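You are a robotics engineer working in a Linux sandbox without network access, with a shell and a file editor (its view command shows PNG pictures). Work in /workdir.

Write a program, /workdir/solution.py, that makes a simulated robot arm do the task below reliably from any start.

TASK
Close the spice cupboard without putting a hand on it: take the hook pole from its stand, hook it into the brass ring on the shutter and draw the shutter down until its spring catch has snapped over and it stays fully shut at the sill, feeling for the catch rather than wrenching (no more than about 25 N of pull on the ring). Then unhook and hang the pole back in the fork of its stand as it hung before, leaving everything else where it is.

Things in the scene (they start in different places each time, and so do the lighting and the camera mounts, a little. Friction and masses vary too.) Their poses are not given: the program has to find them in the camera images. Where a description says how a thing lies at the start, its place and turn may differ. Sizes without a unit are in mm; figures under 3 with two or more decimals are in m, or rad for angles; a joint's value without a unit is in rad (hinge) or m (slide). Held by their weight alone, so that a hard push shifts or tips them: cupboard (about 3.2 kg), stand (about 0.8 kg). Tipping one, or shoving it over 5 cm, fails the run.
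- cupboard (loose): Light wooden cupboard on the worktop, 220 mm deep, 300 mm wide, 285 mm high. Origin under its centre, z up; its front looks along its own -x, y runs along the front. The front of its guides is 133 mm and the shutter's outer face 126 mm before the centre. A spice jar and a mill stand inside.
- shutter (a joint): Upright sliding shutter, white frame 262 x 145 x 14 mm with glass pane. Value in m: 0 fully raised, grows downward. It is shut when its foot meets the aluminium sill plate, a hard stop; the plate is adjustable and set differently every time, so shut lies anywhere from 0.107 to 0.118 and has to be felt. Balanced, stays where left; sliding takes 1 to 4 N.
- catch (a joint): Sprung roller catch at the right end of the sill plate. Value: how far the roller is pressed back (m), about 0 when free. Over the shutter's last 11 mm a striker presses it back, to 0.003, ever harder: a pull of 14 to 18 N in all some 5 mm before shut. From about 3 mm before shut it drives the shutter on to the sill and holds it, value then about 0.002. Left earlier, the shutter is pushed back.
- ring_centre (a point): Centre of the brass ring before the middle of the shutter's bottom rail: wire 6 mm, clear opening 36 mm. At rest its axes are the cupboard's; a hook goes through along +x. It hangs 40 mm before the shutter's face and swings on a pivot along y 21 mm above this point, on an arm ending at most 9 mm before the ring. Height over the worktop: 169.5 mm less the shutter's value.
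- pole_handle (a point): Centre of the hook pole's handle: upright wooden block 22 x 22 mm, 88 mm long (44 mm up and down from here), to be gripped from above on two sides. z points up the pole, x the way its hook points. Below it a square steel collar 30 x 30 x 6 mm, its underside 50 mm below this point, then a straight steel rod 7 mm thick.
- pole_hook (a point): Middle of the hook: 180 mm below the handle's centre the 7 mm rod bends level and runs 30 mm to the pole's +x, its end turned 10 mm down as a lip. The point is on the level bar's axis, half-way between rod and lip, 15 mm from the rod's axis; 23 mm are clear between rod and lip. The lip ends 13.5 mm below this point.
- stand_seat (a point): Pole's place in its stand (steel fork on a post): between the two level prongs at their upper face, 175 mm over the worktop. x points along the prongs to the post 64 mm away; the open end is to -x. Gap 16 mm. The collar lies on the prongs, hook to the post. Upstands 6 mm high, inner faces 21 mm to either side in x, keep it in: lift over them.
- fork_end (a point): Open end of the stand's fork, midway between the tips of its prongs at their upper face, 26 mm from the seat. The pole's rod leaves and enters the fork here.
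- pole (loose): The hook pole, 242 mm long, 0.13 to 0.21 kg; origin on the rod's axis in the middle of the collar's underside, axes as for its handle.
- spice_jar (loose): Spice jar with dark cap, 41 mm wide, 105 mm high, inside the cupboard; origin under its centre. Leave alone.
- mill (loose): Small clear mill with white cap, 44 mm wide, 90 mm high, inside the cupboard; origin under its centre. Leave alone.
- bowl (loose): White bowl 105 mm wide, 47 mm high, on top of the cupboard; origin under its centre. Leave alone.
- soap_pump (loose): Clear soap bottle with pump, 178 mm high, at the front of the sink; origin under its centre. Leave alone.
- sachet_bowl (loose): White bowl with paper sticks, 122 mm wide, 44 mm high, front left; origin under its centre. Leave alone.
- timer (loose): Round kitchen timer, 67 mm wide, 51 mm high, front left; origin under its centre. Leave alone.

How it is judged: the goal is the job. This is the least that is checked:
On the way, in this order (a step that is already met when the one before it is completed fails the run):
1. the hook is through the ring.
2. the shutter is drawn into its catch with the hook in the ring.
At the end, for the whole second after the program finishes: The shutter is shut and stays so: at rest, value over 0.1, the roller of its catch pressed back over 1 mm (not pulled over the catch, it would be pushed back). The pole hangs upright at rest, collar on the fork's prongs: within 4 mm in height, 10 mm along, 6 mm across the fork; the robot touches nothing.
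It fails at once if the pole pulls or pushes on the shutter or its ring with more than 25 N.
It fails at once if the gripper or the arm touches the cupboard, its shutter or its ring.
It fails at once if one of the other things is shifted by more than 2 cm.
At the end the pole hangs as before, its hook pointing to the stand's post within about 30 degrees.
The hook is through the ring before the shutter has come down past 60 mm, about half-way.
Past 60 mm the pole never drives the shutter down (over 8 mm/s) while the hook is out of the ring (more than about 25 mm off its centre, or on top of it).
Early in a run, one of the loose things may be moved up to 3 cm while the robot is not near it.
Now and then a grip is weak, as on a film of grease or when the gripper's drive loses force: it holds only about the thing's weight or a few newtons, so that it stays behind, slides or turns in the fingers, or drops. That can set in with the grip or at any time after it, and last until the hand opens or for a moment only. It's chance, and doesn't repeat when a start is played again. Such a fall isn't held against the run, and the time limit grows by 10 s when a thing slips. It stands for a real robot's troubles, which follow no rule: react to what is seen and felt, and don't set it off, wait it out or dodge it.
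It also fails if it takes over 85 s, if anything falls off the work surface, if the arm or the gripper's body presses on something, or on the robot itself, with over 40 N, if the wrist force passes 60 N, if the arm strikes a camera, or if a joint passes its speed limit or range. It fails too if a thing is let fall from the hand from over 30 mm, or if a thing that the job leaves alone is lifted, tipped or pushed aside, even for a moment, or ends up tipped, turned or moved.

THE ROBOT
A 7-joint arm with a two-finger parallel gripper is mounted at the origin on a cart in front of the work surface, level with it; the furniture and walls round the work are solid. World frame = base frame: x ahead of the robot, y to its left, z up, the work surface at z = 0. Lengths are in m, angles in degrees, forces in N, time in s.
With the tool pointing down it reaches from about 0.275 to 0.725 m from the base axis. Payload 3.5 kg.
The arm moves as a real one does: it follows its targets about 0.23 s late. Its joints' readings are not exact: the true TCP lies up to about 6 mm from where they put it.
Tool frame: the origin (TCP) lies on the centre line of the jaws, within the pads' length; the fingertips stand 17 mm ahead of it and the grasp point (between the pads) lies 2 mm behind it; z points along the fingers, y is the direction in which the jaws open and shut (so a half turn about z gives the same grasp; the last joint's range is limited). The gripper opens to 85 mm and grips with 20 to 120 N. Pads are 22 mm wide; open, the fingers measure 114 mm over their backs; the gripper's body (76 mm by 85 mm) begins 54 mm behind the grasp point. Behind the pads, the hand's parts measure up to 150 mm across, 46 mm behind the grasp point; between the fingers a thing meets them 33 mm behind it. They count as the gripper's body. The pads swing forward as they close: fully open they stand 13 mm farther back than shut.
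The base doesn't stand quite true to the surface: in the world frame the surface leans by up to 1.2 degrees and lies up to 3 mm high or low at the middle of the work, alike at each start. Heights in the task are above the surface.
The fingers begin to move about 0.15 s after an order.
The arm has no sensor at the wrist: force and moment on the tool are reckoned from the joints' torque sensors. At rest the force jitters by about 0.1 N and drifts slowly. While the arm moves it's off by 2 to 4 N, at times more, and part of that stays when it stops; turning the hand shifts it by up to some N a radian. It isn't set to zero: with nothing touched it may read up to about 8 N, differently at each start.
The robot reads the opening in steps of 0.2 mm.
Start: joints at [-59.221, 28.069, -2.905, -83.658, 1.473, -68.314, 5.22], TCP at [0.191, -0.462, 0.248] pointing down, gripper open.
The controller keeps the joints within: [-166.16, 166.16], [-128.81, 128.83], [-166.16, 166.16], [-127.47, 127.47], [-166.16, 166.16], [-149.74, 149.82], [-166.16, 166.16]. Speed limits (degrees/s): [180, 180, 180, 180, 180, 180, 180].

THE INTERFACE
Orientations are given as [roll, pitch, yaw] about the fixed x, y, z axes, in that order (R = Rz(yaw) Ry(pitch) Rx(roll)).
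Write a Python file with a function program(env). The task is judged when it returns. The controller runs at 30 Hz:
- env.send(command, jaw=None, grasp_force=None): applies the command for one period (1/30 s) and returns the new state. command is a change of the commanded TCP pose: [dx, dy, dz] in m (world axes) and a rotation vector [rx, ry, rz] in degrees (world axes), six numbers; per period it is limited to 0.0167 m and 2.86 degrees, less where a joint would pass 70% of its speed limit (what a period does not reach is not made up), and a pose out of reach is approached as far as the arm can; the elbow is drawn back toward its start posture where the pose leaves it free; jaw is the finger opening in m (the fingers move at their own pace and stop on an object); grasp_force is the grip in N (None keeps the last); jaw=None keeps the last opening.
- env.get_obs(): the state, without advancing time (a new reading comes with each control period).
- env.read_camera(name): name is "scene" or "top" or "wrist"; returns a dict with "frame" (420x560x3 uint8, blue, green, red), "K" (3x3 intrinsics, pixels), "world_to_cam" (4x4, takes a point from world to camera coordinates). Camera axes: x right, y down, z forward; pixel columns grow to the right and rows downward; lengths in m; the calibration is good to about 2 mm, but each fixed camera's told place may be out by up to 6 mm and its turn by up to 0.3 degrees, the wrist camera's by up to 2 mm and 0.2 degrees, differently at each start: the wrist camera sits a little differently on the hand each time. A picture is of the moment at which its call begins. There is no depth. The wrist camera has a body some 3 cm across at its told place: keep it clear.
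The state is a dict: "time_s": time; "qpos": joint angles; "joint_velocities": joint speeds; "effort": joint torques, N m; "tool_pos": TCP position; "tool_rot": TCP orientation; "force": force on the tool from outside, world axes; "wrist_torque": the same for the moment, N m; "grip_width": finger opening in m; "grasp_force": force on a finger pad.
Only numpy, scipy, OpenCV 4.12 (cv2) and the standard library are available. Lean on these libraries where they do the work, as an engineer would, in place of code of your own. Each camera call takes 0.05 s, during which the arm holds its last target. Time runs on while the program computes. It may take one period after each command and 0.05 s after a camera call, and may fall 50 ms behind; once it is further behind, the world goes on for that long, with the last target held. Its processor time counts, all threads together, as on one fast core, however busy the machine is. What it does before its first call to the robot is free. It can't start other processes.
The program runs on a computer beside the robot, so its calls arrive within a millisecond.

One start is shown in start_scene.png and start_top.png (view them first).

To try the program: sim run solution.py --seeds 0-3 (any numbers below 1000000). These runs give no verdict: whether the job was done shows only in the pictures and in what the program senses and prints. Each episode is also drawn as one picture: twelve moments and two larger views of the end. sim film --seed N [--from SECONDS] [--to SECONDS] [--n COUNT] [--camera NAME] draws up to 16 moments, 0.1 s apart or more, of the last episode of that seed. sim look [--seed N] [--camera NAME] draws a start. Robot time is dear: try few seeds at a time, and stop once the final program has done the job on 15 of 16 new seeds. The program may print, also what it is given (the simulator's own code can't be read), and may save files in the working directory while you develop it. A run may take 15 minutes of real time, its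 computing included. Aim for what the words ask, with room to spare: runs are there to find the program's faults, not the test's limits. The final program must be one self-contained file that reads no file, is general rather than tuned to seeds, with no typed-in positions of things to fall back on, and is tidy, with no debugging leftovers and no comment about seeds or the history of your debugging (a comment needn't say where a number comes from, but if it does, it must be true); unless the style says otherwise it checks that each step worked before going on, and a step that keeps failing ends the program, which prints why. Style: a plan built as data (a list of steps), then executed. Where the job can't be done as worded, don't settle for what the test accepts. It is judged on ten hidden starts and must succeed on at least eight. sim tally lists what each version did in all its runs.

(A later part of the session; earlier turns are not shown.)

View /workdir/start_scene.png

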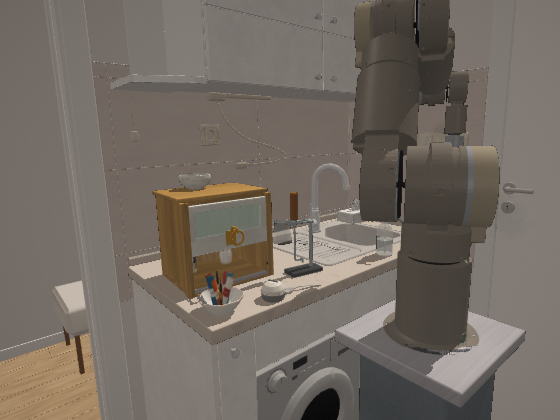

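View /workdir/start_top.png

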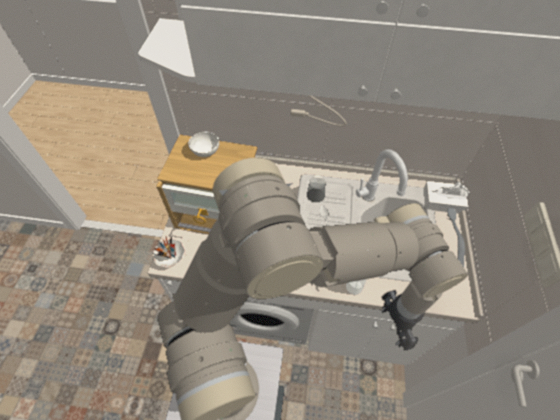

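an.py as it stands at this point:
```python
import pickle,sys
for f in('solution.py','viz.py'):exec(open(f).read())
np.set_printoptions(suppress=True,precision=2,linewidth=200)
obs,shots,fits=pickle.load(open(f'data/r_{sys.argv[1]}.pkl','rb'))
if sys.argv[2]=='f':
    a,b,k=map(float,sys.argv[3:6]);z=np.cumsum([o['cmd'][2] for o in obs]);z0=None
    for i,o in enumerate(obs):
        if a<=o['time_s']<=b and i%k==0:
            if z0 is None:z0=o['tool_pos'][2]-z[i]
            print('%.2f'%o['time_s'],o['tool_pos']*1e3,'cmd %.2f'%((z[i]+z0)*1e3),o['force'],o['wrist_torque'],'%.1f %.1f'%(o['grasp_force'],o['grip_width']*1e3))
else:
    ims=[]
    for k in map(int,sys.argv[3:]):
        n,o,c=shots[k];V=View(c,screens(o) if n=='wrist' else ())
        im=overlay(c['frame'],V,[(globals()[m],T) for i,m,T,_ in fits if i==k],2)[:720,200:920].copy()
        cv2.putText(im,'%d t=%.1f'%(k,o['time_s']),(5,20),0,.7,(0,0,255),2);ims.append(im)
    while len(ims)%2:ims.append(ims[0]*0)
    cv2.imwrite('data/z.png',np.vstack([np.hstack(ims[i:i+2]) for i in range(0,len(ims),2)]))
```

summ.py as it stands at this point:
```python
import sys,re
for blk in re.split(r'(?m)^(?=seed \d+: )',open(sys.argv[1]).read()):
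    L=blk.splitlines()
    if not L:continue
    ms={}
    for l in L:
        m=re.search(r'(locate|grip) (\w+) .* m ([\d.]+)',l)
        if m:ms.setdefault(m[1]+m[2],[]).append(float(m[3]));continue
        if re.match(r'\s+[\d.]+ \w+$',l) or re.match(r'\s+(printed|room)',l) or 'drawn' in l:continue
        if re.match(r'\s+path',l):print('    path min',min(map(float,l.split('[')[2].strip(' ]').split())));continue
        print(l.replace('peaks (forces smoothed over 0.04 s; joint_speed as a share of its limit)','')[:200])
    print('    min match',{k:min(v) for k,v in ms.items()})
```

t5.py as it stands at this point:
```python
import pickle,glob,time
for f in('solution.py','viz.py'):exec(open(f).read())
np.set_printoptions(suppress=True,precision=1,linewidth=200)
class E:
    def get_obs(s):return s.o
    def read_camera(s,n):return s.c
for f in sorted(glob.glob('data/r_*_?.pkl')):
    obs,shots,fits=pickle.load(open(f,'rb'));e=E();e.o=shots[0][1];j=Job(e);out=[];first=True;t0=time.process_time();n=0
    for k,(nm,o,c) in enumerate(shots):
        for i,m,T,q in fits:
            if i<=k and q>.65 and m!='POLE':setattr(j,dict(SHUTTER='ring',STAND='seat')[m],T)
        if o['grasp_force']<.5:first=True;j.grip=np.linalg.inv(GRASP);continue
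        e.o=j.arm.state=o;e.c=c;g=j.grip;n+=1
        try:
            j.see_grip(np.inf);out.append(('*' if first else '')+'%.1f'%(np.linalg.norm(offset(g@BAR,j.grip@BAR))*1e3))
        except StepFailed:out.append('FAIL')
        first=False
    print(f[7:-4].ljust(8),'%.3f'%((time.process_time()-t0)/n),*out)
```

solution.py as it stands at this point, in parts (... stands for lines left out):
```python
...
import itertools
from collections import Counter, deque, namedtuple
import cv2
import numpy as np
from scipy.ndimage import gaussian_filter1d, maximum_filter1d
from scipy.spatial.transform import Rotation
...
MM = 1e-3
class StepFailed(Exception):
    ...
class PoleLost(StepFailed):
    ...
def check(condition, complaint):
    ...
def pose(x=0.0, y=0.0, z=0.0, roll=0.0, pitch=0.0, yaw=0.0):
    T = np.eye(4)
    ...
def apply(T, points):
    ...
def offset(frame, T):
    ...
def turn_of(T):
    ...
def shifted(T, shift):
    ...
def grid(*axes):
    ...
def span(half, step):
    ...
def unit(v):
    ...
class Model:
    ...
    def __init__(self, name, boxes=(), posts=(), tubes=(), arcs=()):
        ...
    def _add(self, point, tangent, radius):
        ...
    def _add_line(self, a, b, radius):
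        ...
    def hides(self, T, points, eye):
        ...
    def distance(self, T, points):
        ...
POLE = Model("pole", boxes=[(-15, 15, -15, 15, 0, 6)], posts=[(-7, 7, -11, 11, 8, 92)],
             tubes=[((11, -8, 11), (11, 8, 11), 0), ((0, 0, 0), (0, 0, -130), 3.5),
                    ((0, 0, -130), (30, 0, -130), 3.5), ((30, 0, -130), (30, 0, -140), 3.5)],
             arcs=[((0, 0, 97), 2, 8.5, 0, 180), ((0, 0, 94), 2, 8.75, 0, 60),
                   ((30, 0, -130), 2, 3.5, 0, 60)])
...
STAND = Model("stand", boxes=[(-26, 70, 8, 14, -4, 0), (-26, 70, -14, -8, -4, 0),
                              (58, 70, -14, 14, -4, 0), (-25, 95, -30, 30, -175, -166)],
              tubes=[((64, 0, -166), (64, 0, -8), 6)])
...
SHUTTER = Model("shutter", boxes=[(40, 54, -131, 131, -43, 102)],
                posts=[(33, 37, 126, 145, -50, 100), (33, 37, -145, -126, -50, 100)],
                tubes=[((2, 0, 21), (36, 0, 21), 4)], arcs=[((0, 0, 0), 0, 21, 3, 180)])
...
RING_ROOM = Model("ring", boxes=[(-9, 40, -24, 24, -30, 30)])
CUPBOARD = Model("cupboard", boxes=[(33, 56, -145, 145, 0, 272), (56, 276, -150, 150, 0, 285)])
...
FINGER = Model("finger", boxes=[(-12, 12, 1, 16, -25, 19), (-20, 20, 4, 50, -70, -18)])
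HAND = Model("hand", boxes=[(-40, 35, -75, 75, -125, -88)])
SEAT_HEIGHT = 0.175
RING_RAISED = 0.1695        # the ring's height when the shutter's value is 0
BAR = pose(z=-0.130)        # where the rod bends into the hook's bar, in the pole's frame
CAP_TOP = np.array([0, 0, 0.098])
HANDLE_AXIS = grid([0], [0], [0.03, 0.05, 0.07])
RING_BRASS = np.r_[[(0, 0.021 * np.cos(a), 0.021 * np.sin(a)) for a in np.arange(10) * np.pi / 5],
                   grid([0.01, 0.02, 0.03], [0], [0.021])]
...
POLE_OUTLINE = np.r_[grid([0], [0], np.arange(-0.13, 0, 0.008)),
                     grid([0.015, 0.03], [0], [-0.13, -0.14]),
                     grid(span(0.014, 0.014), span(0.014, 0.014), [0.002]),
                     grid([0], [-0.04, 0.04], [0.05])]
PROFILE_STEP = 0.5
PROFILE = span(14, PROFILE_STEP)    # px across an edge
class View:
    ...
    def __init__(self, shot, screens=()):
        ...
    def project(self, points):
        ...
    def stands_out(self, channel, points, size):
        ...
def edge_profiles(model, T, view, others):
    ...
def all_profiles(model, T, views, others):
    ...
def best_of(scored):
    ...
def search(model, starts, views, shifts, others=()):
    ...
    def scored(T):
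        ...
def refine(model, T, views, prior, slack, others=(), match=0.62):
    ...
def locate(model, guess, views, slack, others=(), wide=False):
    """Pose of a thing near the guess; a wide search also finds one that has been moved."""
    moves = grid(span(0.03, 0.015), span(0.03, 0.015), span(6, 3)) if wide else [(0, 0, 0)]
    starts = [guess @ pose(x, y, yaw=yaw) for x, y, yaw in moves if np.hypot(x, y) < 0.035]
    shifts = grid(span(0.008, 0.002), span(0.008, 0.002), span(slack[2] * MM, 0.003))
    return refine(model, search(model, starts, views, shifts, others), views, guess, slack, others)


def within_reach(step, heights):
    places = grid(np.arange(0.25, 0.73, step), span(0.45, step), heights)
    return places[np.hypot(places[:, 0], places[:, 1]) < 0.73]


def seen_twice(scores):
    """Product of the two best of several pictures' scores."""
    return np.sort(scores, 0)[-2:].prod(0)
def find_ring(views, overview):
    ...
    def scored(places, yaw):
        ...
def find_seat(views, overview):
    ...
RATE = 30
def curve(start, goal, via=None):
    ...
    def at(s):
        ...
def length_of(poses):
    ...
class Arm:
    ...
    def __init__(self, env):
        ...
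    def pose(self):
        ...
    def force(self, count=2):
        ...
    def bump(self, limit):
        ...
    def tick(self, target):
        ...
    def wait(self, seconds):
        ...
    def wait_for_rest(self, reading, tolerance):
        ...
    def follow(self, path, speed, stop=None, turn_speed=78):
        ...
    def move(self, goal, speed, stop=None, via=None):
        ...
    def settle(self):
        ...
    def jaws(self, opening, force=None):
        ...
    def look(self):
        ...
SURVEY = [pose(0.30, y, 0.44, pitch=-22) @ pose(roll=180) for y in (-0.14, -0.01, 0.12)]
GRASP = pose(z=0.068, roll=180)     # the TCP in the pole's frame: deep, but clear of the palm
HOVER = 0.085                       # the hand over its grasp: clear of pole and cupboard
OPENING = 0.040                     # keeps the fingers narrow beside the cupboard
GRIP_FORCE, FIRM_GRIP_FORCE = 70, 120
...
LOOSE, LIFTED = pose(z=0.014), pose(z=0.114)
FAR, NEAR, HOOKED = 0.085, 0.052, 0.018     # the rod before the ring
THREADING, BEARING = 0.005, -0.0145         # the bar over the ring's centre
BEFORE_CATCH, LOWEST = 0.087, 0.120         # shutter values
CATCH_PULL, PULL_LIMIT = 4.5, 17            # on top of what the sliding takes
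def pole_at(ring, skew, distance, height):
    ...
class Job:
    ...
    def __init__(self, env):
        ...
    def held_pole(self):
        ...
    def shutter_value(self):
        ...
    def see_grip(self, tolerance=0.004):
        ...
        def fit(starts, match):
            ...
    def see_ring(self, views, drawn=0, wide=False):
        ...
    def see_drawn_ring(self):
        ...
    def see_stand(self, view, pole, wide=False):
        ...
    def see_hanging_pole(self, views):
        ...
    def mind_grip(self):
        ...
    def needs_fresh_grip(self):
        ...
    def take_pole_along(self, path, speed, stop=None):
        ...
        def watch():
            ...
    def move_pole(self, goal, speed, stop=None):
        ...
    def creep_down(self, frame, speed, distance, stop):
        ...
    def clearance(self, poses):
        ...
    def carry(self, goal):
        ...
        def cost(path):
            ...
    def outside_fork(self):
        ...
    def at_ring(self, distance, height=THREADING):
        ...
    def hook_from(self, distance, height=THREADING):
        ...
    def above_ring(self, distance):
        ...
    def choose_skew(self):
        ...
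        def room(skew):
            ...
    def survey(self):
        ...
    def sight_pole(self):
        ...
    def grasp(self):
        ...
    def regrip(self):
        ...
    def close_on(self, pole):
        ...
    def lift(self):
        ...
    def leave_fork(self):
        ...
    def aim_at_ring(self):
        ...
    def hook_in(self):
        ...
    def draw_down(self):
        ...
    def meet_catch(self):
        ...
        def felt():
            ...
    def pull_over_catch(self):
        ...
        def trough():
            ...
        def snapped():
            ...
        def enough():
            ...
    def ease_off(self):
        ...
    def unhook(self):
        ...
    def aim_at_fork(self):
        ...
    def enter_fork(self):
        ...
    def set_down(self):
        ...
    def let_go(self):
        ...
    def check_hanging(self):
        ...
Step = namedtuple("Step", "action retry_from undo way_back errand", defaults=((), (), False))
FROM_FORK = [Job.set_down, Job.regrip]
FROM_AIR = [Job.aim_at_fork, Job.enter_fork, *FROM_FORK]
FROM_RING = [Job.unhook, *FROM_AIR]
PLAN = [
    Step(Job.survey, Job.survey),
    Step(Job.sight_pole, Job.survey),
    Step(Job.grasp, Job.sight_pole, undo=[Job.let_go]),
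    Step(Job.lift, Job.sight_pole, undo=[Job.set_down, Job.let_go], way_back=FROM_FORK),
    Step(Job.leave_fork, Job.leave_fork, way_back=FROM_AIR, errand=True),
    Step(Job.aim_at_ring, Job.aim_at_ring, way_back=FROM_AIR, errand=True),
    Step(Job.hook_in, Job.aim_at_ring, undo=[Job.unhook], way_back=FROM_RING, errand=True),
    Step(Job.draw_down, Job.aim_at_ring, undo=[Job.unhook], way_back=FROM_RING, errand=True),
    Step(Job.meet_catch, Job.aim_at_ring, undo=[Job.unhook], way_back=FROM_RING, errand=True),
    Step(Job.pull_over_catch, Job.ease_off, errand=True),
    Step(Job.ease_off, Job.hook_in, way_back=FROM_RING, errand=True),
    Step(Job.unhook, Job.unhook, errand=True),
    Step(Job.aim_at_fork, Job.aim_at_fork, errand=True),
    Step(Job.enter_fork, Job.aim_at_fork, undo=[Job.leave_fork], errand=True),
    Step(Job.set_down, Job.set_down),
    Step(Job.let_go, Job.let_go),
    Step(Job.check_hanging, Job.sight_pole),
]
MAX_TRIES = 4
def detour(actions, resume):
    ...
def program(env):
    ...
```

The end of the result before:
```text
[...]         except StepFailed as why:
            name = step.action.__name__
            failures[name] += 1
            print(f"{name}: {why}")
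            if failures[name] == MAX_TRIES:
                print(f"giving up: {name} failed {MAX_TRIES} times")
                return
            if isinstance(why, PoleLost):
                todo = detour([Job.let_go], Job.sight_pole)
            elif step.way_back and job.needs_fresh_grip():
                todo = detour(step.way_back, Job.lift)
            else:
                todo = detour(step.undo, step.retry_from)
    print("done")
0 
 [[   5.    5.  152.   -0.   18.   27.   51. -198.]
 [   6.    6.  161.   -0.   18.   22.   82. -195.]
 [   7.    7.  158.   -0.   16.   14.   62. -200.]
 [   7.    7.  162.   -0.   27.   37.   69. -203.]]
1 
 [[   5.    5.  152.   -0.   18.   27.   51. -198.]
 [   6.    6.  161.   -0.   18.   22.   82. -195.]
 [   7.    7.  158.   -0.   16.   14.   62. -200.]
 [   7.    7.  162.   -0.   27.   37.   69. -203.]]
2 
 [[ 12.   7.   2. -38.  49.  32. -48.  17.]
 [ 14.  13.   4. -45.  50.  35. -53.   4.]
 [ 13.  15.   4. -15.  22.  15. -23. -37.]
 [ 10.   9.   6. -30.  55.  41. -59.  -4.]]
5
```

```bash
cd /workdir; sim run solution.py --seeds 500-507 2>&1 | sed 's/peaks (forces smoothed over 0.04 s; joint_speed as a share of its limit)//' | grep -v "printed:"; sim tally | tail -2
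```

```text
seed 500: ran (51.52 s, 2.32 s of it while the program computed)
  : {'wrist_N': 13.79, 'joint_speed': 0.35}
    the catch snapped over after 11.2 N on top of the sliding
    the shutter stays shut, 9.7 mm past where it met the catch
    the pole hangs 0.9 mm and 1 degrees from its seat
    done
seed 501: ran (52.27 s, 2.3 s of it while the program computed)
  : {'wrist_N': 11.01, 'joint_speed': 0.34}
    the catch snapped over after 12.8 N on top of the sliding
    the shutter stays shut, 9.9 mm past where it met the catch
    the pole hangs 1.0 mm and 1 degrees from its seat
    done
seed 502: ran (52.21 s, 2.31 s of it while the program computed)
  : {'wrist_N': 12.37, 'joint_speed': 0.34}
    the catch snapped over after 10.2 N on top of the sliding
    the shutter stays shut, 9.7 mm past where it met the catch
    the pole hangs 1.2 mm and 1 degrees from its seat
    done
seed 503: ran (51.08 s, 2.34 s of it while the program computed)
  : {'wrist_N': 11.34, 'joint_speed': 0.34}
    the catch snapped over after 10.3 N on top of the sliding
    the shutter stays shut, 9.6 mm past where it met the catch
    the pole hangs 1.0 mm and 0 degrees from its seat
    done
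seed 504: ran (50.15 s, 2.22 s of it while the program computed)
  : {'wrist_N': 11.45, 'joint_speed': 0.39}
    the catch snapped over after 10.7 N on top of the sliding
    the shutter stays shut, 9.7 mm past where it met the catch
    the pole hangs 1.7 mm and 1 degrees from its seat
    done
seed 505: ran (51.92 s, 2.32 s of it while the program computed)
  : {'wrist_N': 11.65, 'joint_speed': 0.37}
    the catch snapped over after 11.2 N on top of the sliding
    the shutter stays shut, 9.9 mm past where it met the catch
    the pole hangs 1.4 mm and 1 degrees from its seat
    done
seed 506: ran (53.32 s, 2.32 s of it while the program computed)
  : {'wrist_N': 11.06, 'joint_speed': 0.34}
    the catch snapped over after 11.2 N on top of the sliding
    the shutter stays shut, 9.9 mm past where it met the catch
    the pole hangs 0.8 mm and 1 degrees from its seat
    done
seed 507: ran (55.92 s, 2.68 s of it while the program computed)
  : {'wrist_N': 11.38, 'joint_speed': 0.35}
    aim_at_ring: the shutter is not seen where it was expected
    the catch snapped over after 11.6 N on top of the sliding
    the shutter stays shut, 9.9 mm past where it met the catch
    the pole hangs 1.3 mm and 1 degrees from its seat
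    done
seed 500 drawn, picture: /workdir/pics/film_37_500.png
seed 501 drawn, picture: /workdir/pics/film_37_501.png
seed 502 drawn, picture: /workdir/pics/film_37_502.png
seed 503 drawn, picture: /workdir/pics/film_37_503.png
seed 504 drawn, picture: /workdir/pics/film_37_504.png
seed 505 drawn, picture: /workdir/pics/film_37_505.png
seed 506 drawn, picture: /workdir/pics/film_37_506.png
seed 507 drawn, picture: /workdir/pics/film_37_507.png
8 run
version 13, dev_meet_catch.py: 1 runs, on seeds 35; peak wrist force 12 N, highest fall 0 mm, largest shift of a thing to be left alone 0 mm
version 14, solution.py as it stands: 8 runs, on seeds 500-507; peak wrist force 14 N, highest fall 0 mm, largest shift of a thing to be left alone 0 mm
```

View /workdir/pics/film_37_507.png

```bash
cd /workdir; p=$(sim film --seed 507 --from 19 --to 27.5 --n 12 --camera wrist | awk '{print $2}'); cp $p data/z.png
```

View /workdir/data/z.png

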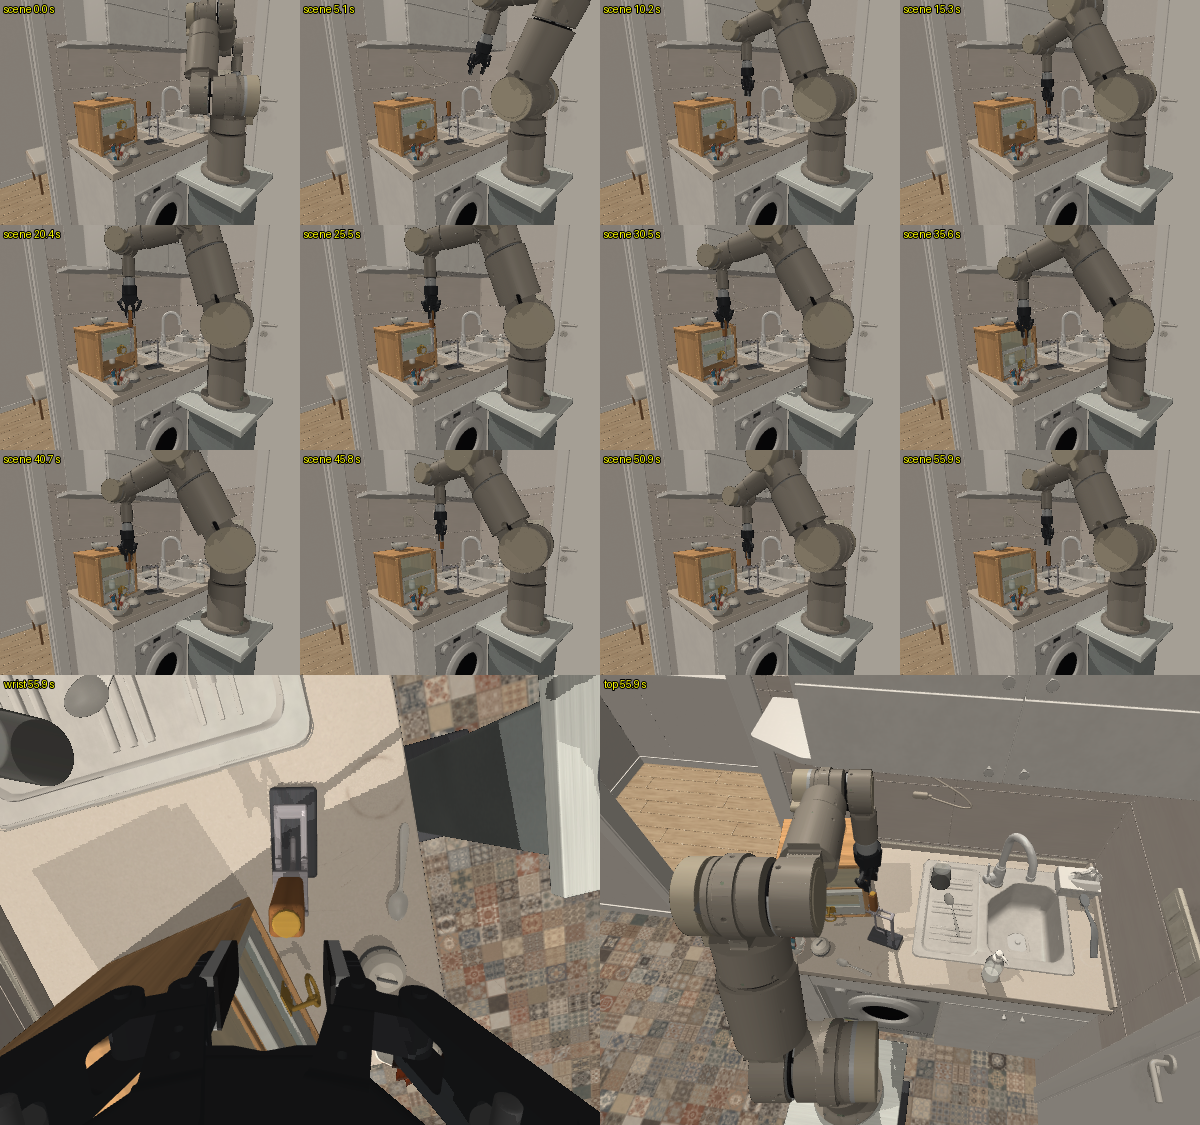

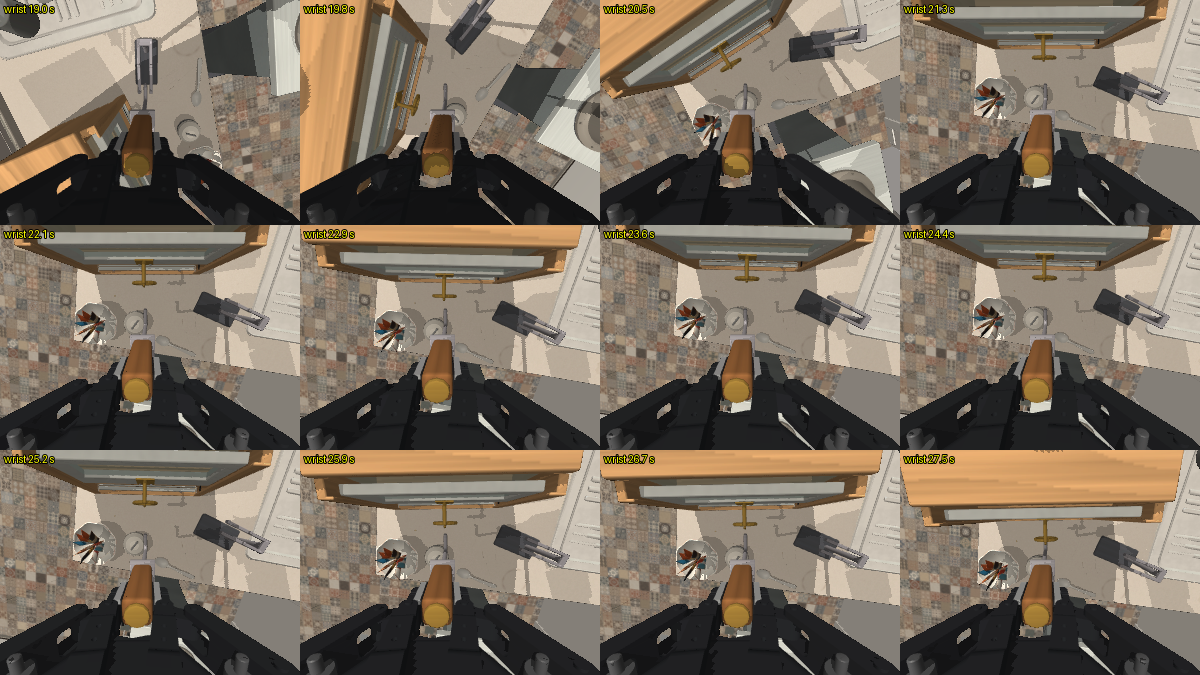

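```bash
cd /workdir; cat solution.py devtail.py > dev.py; sim run dev.py --seeds 507 > data/o3.txt 2>&1; grep -E "SHUTTER|aim_at|log|ran" data/o3.txt | cut -c1-150; t=$(grep log data/o3.txt | awk '{print $2}'); python3 an.py $t i 9 10
```

View /workdir/data/z.png

```text
seed 507: ran (60.71 s, 3.24 s of it while the program computed)
       6.3 locate SHUTTER [538.4 178.6 149.7] [ 0.  -1.3 10.2] d [-4.7 -0.3  8.7] [ 0.  -1.3  1.2] m 0.79
    23.02 aim_at_ring
         carry clearance 12
       25.9 locate SHUTTER [531.1 177.5 151.7] [-0.4 -0.9 11.3] d [-7.3  0.2  2.2] [-0.4  0.4  1.1] m 0.69
       27.6 locate SHUTTER [533.5 177.8 150.7] [-0.8 -1.1 10.5] d [ 2.4 -0.2 -1. ] [-0.4 -0.2 -0.8] m 0.57
    aim_at_ring: the shutter is not seen where it was expected
    27.60 aim_at_ring
         carry clearance 13
       29.2 locate SHUTTER [536.8 179.  149.3] [-0.5 -0.9  9. ] d [ 5.9  0.4 -2.5] [-0.1  0.  -2.4] m 0.88
       31.2 locate SHUTTER [536.7 179.  149.1] [-0.5 -0.9  9. ] d [-0.1 -0.  -0.1] [-0.  -0.   0.1] m 0.84
       36.7 locate SHUTTER [537.4 177.8  79.3] [-0.5 -0.9  9.1] d [-0.6 -0.6 -0.7] [0.  0.1 0. ] m 0.88
       40.2 locate SHUTTER [537.9 177.5  61.3] [-0.5 -1.   9. ] d [ 0.2 -0.2 -0.2] [ 0.  -0.1 -0. ] m 0.90
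       44.5 locate SHUTTER [538.6 177.7  51.4] [-0.5 -1.2  9. ] d [ 0.5  0.1 -0.8] [ 0.  -0.3  0. ] m 0.87
    47.82 aim_at_fork
         carry clearance 13
    log 43107_0
```

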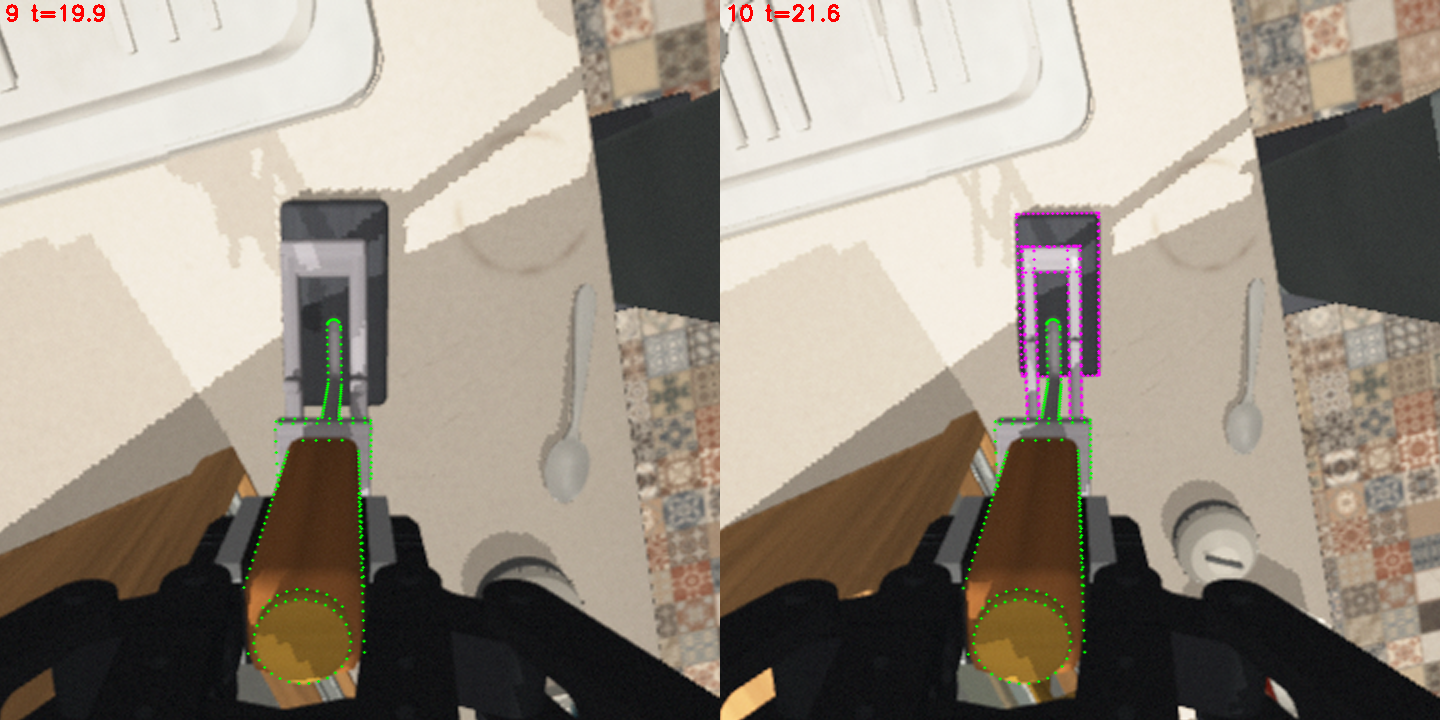

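```bash
cd /workdir; cat > t6.py <<'E'
import pickle,glob,time
for f in('solution.py','viz.py'):exec(open(f).read())
np.set_printoptions(suppress=True,precision=1,linewidth=200)
rng=np.random.default_rng(1);bad=[0,0,0];n=0;t0=time.process_time();sv=[]
for f in sorted(glob.glob('data/r_*_?.pkl')):
    obs,shots,fits=pickle.load(open(f,'rb'));V=lambda k:View(shots[k][2],screens(shots[k][1]))
    if '2164_0' in f:continue
    S=[x for x in fits if x[1]=='SHUTTER'];i=S[1][0];r=S[4 if '43107' in f else 2][2]
    k,_,s,_=[x for x in fits if x[1]=='STAND'][1];p=[x for x in fits if x[1]=='POLE' and x[0]<=i][-1][2]
    for t in range(8):
        a=rng.uniform(0,6.28);big=t<4;n+=1
        dT=pose(.03*np.cos(a),.03*np.sin(a),rng.uniform(-.002,.002),yaw=rng.uniform(-6,6)) if big else pose(*rng.uniform(-.003,.003,3),*rng.uniform(-.5,.5,2),yaw=rng.uniform(-1.5,1.5))
        for c,(m,T,vs,sl,oth) in enumerate([(SHUTTER,r,[V(i)],[30,30,3,.5,.5,4],[(POLE,p),(STAND,s)]),(STAND,s,[V(k-1),V(k)],[30,30,3,1,1,10],[])]):
            try:e=np.linalg.norm(offset(T,locate(m,T@dT,vs,sl,oth,True))[:2])*1e3
            except StepFailed as w:e=-1
            if not 0<=e<2.5:bad[c+(1 if c else 0) if c else int(big)]+=1;print(f,m.name,big,round(e,1))
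    if shots[3][0]=='scene':
        vs=[V(0),V(1),V(2)];d=np.linalg.inv(r)@find_ring(vs,View(shots[3][2]));sv.append([*d[:3,3]*1e3,turn_of(d)[2]])
print('shutter small/big, stand:',bad,'of',n,round(time.process_time()-t0));print(np.array(sv).T)
E
python3 t6.py | tail -6
python3 - <<'E'
s=open('/workdir/solution.py').read()
a=s.index("    moves = grid(span(0.03");b=s.index("\n\ndef within_reach")
s=s[:a]+'''    T, level = guess, span(0.008, 0.002)
    if wide:
        moves = grid(span(0.03, 0.015), span(0.03, 0.015), span(6, 3))
        starts = [guess @ pose(x, y, yaw=yaw) for x, y, yaw in moves if np.hypot(x, y) < 0.035]
        T = search(model, starts, views, grid(level, level, [0]), others)
    starts = [T @ pose(yaw=yaw) for yaw in span(3, 0.75)]
    T = search(model, starts, views, grid(level, level, span(slack[2] * MM, 0.003)), others)
    return refine(model, T, views, guess, slack, others)
'''+s[b:]
open('/workdir/solution.py','w').write(s)
E
echo after; python3 t6.py
```

```text
data/r_7411_0.pkl shutter True 6.3
shutter small/big, stand: [12, 9, 0] of 200 304
[[ 1.8  1.8  2.1  2.3  2.7  3.8  1.4  1.6  2.   1.8  1.2]
 [-0.2  1.5  1.1 -1.4 -0.1  0.1  0.1 -0.6 -0.6 -0.9  0.5]
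 [-0.4  2.7 -3.7 -2.1 -2.6 -4.3 -0.5  0.5 -0.7 -1.2  1.6]
 [ 0.4 -0.3  0.4  0.6  0.6  0.8 -0.3  1.2  0.5  1.  -0.2]]
after
data/r_20048_1.pkl shutter True 5.7
data/r_20048_1.pkl shutter True 5.7
data/r_20048_1.pkl shutter True 5.5
data/r_20048_1.pkl shutter False 5.4
data/r_20048_1.pkl shutter False 5.6
data/r_20048_1.pkl shutter False 5.6
data/r_20048_1.pkl shutter False 5.5
shutter small/big, stand: [4, 3, 0] of 200 262
[[ 1.8  1.9  2.2  2.3  2.5  3.8  1.4  1.7  1.9  1.8  1.2]
 [-0.1  1.6  1.1 -1.5  0.1  0.1  0.1 -0.7 -0.6 -0.9  0.5]
 [-0.2  2.6 -3.9 -2.2 -2.3 -4.3 -0.4  0.3 -0.6 -1.3  1.6]
 [ 0.4 -0.4  0.4  0.6  0.5  0.8 -0.3  1.2  0.5  1.  -0.2]]
```

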